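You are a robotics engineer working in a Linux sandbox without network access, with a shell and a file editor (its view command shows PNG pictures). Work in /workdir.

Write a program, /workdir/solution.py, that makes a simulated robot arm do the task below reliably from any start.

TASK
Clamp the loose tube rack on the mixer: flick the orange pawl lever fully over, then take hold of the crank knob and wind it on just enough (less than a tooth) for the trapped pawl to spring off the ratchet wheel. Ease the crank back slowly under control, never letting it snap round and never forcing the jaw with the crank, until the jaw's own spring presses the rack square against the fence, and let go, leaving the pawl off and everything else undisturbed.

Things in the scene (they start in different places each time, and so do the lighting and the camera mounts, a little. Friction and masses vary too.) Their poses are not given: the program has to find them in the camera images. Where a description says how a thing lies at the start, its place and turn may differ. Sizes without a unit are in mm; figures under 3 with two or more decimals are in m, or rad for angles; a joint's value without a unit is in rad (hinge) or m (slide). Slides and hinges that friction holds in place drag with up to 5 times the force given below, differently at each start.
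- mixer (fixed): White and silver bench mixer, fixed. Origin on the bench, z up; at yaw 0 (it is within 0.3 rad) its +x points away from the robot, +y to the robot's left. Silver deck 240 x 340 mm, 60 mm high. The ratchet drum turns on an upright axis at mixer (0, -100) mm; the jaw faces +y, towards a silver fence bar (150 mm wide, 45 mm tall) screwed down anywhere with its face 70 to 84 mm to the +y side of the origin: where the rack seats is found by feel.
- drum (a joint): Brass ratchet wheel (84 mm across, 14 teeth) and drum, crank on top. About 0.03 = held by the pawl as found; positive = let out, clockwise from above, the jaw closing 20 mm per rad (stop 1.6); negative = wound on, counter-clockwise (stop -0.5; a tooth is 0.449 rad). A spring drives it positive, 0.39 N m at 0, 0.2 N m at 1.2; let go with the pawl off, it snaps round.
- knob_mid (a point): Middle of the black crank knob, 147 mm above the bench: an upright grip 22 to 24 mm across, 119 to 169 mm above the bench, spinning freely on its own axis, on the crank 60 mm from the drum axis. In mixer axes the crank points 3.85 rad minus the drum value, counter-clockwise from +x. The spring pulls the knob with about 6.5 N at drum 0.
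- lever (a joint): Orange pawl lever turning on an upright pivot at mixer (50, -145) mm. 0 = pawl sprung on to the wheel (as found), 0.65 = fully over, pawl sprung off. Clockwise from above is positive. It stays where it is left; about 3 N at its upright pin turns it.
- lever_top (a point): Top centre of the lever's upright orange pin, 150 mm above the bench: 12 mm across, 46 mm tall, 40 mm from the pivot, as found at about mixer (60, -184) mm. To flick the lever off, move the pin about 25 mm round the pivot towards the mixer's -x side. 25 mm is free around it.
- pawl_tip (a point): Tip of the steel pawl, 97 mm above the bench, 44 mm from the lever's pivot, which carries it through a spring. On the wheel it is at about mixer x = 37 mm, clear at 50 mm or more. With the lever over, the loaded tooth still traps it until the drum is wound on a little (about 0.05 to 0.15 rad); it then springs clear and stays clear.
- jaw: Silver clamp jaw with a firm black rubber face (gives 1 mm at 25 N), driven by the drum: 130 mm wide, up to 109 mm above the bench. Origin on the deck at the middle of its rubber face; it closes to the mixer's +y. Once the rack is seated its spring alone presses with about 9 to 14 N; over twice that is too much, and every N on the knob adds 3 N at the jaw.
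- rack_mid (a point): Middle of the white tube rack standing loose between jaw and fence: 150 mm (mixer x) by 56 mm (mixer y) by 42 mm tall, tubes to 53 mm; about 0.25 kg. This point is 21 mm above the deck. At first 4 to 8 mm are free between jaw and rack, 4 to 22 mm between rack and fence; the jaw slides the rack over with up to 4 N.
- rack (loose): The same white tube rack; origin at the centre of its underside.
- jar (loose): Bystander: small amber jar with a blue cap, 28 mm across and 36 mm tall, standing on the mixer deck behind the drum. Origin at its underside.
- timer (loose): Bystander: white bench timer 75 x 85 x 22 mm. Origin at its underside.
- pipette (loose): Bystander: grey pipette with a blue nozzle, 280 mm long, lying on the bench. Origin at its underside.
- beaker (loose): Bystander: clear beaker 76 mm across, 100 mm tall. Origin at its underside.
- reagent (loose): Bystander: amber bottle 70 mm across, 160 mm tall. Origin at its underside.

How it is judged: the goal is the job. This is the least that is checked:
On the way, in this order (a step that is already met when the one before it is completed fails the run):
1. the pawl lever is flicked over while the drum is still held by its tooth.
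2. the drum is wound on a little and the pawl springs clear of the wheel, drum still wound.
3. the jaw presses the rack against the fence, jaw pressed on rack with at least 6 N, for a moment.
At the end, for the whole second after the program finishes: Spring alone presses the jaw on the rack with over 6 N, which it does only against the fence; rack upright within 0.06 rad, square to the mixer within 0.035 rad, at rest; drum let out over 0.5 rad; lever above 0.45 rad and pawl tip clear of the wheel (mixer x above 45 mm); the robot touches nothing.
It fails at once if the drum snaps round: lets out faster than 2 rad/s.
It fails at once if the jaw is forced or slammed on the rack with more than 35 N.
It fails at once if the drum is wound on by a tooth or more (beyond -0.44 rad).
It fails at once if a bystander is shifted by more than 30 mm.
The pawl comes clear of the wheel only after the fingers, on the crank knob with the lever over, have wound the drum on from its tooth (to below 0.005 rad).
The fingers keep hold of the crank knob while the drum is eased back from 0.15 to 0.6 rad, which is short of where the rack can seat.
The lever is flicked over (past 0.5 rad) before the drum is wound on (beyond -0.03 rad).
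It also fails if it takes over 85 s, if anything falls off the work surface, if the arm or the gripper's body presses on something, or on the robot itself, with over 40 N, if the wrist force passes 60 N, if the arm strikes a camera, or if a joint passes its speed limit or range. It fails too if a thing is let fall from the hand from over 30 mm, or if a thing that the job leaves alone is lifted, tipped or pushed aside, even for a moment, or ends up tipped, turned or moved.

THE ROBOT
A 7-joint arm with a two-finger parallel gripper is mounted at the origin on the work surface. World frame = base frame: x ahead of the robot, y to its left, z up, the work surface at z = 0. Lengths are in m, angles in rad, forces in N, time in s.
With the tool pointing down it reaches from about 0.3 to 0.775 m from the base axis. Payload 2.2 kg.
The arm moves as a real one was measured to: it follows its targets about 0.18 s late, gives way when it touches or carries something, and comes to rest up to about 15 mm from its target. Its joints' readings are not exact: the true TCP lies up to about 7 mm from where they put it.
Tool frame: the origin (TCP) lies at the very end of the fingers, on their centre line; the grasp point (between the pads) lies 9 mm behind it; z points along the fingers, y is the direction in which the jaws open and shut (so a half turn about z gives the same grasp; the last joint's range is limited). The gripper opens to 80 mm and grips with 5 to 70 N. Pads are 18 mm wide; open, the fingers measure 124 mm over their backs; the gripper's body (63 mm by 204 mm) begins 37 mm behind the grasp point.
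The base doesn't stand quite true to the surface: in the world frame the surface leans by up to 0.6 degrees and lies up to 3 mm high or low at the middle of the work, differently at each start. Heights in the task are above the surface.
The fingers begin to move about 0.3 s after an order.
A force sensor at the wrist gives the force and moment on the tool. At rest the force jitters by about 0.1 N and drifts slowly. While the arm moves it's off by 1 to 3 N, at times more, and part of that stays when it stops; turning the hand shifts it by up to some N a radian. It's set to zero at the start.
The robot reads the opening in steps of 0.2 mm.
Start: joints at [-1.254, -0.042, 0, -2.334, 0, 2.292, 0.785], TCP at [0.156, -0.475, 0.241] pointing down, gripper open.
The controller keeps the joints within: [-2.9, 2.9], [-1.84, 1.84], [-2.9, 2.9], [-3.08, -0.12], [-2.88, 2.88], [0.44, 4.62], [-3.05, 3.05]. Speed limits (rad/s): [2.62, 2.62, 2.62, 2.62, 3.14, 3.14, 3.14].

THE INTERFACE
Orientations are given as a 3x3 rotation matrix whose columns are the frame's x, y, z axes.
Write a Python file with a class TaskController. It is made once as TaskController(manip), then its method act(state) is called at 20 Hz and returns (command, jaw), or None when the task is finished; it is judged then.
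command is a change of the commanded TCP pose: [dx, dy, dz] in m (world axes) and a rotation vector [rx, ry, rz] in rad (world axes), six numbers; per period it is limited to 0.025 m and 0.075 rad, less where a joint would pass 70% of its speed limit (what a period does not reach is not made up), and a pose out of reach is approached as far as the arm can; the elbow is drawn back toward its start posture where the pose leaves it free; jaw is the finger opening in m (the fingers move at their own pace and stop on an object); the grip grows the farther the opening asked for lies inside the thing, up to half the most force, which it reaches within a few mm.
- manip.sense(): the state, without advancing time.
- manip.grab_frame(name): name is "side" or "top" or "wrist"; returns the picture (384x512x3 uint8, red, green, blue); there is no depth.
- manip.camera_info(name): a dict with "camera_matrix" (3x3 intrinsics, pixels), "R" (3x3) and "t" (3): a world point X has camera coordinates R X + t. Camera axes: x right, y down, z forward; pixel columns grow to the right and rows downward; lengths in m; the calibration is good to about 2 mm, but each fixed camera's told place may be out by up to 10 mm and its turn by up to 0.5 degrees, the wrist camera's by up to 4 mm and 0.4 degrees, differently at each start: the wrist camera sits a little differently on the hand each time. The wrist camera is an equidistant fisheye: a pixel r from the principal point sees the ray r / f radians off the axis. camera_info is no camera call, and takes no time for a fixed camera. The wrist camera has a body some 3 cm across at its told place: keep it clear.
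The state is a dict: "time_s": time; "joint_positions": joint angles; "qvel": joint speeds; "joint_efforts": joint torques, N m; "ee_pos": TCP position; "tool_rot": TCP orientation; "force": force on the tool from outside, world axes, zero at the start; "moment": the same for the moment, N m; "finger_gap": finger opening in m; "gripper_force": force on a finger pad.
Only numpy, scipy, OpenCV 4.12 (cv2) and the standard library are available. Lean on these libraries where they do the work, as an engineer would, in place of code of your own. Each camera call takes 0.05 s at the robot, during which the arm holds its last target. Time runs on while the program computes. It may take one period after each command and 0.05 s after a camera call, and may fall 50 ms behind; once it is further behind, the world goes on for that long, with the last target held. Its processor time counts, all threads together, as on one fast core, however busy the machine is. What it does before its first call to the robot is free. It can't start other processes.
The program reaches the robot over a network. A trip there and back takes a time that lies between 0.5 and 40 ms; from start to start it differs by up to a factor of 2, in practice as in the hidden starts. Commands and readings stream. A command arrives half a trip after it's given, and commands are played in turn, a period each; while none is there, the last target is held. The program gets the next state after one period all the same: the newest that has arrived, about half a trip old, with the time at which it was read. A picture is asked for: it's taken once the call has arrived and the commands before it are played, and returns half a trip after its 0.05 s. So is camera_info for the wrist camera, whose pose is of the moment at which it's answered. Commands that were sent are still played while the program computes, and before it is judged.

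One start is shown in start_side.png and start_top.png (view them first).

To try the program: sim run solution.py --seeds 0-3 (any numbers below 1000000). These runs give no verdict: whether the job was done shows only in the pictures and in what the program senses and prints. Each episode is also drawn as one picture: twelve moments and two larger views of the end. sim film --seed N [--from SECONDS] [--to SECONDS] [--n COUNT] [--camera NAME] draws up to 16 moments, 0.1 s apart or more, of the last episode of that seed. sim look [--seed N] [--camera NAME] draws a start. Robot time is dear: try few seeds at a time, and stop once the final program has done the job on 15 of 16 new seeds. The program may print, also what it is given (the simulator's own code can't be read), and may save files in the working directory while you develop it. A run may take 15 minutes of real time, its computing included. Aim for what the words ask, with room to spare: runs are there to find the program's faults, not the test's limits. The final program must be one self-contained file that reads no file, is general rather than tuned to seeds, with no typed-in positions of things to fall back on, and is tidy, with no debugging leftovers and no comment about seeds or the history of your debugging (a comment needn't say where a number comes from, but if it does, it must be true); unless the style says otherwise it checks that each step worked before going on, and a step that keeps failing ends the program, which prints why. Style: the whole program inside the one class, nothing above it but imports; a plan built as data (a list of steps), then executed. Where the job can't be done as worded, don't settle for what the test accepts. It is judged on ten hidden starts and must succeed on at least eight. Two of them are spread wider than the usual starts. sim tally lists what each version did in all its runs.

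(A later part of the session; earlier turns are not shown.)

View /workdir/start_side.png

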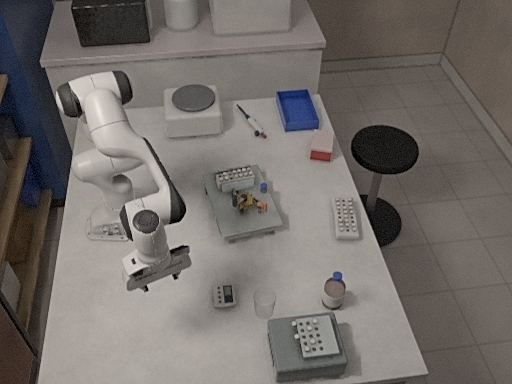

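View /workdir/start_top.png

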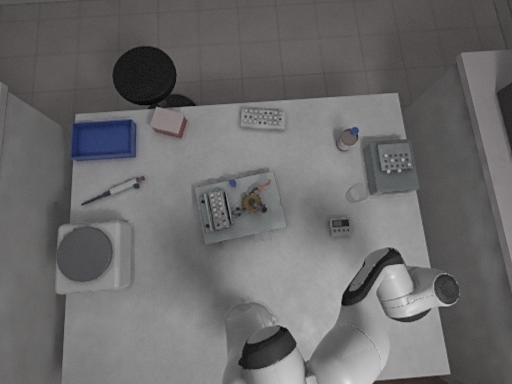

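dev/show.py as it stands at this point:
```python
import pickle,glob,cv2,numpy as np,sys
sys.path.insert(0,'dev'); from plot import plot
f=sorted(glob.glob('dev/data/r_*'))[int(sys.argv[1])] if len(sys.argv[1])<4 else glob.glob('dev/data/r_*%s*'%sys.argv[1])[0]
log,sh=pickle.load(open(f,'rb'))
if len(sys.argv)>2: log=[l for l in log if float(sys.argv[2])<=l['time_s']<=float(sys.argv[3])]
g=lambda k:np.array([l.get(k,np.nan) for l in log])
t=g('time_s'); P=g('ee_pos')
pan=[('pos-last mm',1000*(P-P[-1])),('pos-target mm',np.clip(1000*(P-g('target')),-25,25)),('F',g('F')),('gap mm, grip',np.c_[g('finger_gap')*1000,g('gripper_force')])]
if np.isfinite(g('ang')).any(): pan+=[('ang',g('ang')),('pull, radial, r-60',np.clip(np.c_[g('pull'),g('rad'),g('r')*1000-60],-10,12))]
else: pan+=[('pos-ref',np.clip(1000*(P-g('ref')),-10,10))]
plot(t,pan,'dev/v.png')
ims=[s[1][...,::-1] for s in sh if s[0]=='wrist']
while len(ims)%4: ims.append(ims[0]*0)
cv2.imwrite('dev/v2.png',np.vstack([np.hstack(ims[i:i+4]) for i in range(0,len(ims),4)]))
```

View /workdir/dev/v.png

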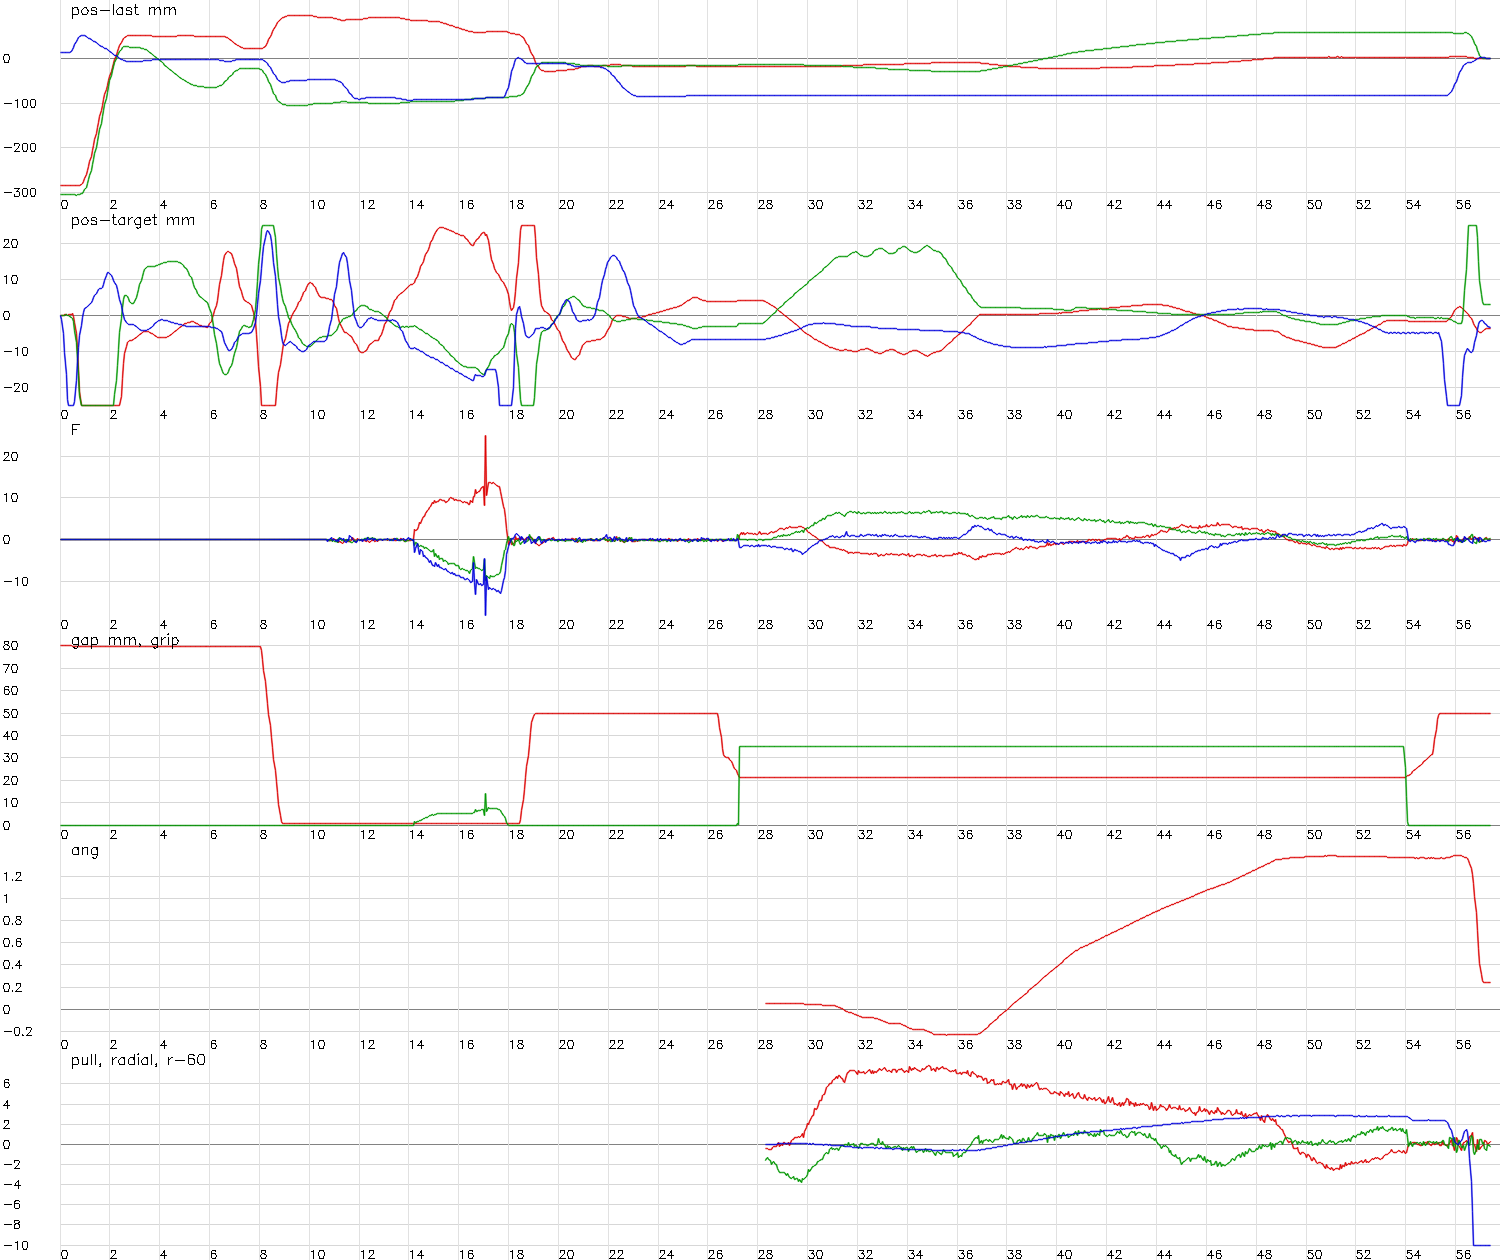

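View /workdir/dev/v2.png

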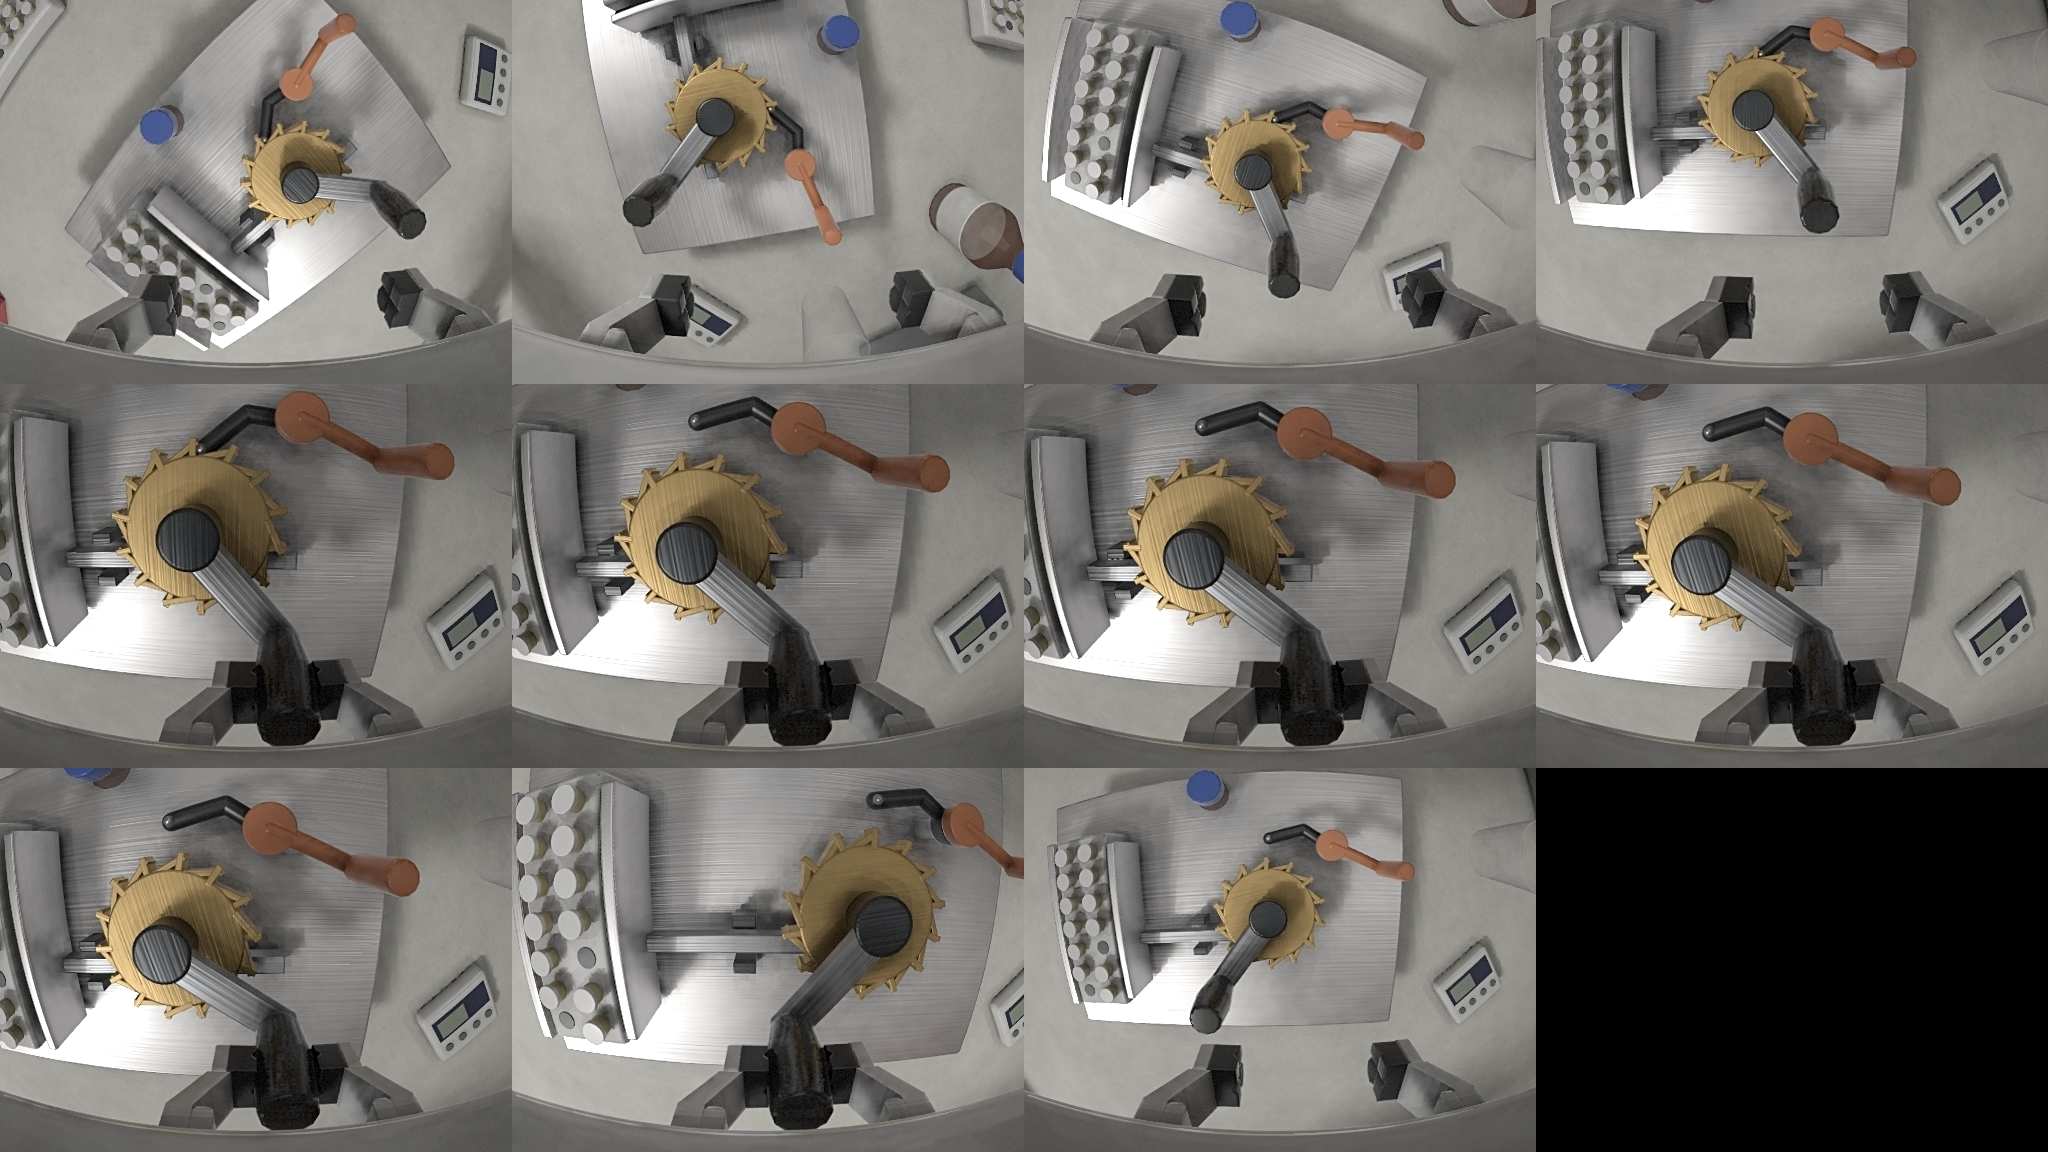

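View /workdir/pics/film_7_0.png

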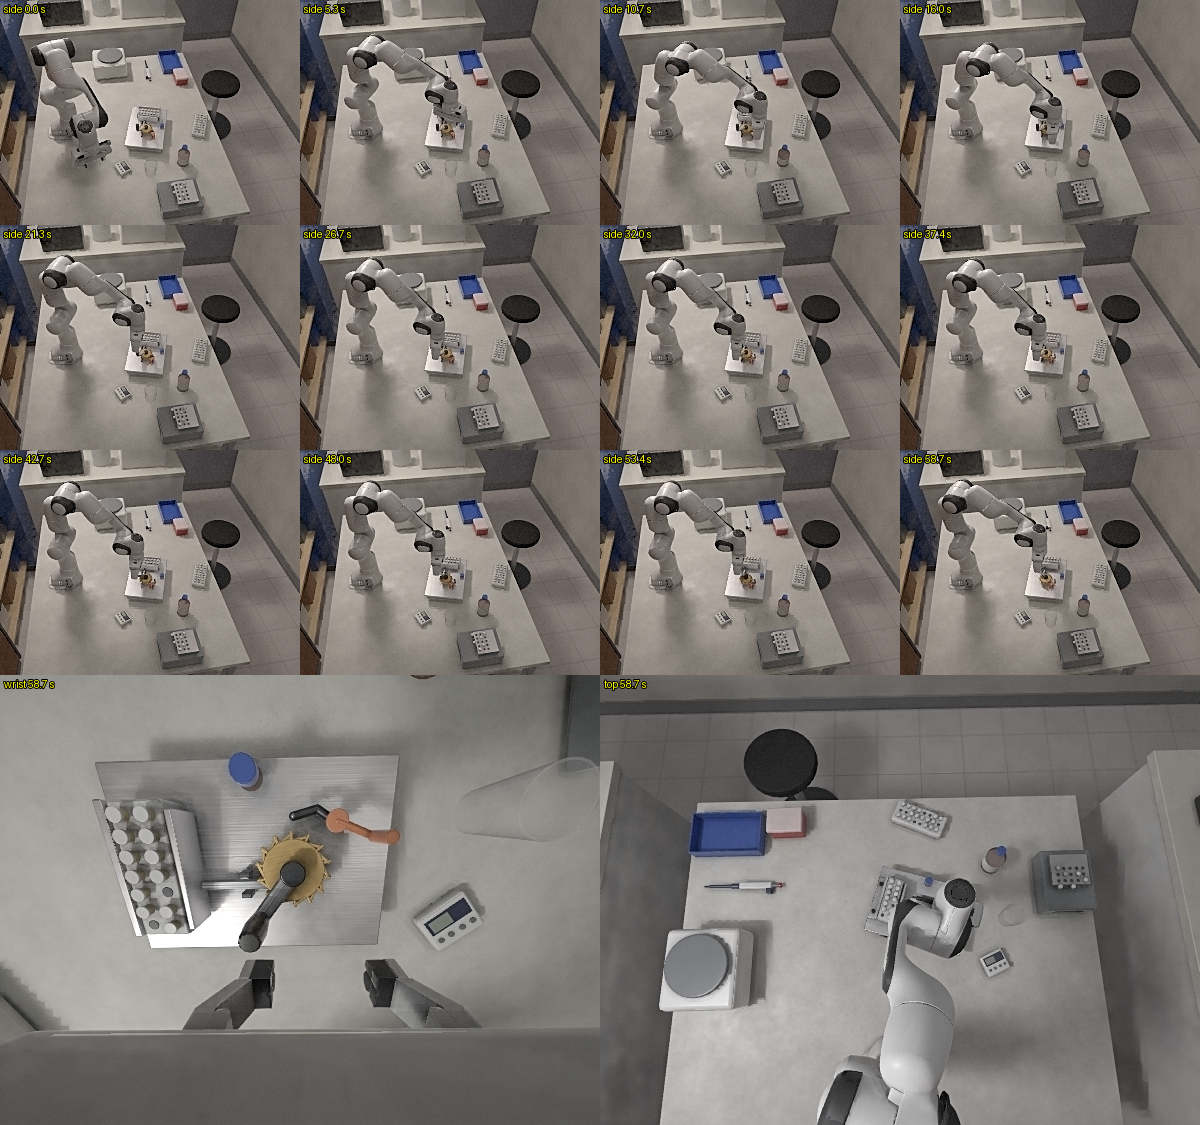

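```bash
cd /workdir; python3 dev/show.py -1 7 28; cat > dev/rect.py <<'E'
import pickle,glob,cv2,numpy as np,sys
from scipy.spatial.transform import Rotation as Rot
def rect(shot,z,x0,x1,y0,y1,s):
    n,im,ci,st,fit,_=shot; axis,bz,yaw,lev,drum,mount=fit
    X,Y=np.meshgrid(np.arange(x1,x0,-s),np.arange(y1,y0,-s),indexing='ij')
    w=(X+1j*Y)*np.exp(1j*yaw)+axis; T=st['tool_rot']
    eye=-ci['R'].T@ci['t']+T[:,:2]@mount[:2]
    d=(np.dstack([w.real,w.imag,0*X+z+bz])-eye)@Rot.from_rotvec(T@mount[2:]).as_matrix()@ci['R'].T
    h=np.hypot(d[...,0],d[...,1]); a=np.arctan2(h,d[...,2]); K=ci['camera_matrix']
    o=cv2.remap(im,(K[0,2]+K[0,0]*a*d[...,0]/h).astype(np.float32),(K[1,2]+K[0,0]*a*d[...,1]/h).astype(np.float32),cv2.INTER_CUBIC)[...,::-1].copy()
    return o,lambda p:(int(round((y1-p.imag)/s)),int(round((x1-p.real)/s)))
if __name__=='__main__':
    log,sh=pickle.load(open(sorted(glob.glob('dev/data/r_*'))[int(sys.argv[1])],'rb'))
    sh=[s for s in sh if s[4]]
    a=[]
    for s in (sh[0],sh[-1]):
        o,f=rect(s,.06,-.14,.14,-.1,.3,.0005)
        cv2.rectangle(o,f(.12+.27j),f(-.12-.07j),(0,0,255)); a.append(o)
    b=[]
    for s in (sh[2],sh[3]):
        o,f=rect(s,.097,0.01,.08,-.07,.03,.000125*2)
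        for x in np.arange(.01,.08,.01): cv2.line(o,f(x+1j),f(x-1j),(0,255,0) if abs(x-.05)<1e-6 else (0,120,0))
        for y in np.arange(-.07,.03,.01): cv2.line(o,f(y*1j),f(1+y*1j),(0,255,0) if abs(y)<1e-6 else (0,120,0))
        b.append(o)
    for s in sh[:2]:
        o,f=rect(s,.169,-.08,-.01,-.09,.01,.00025); k=.06*np.exp(1j*(3.85-.03)); cv2.circle(o,f(k),44,(0,0,255)); b.append(o)
    a=np.hstack(a); b=np.hstack(b); w=min(a.shape[1],b.shape[1])
    cv2.imwrite('dev/v3.png',np.vstack([a[:,:w],b[:,:w]]))
E
python3 dev/rect.py -1
```

View /workdir/dev/v.png

View /workdir/dev/v3.png

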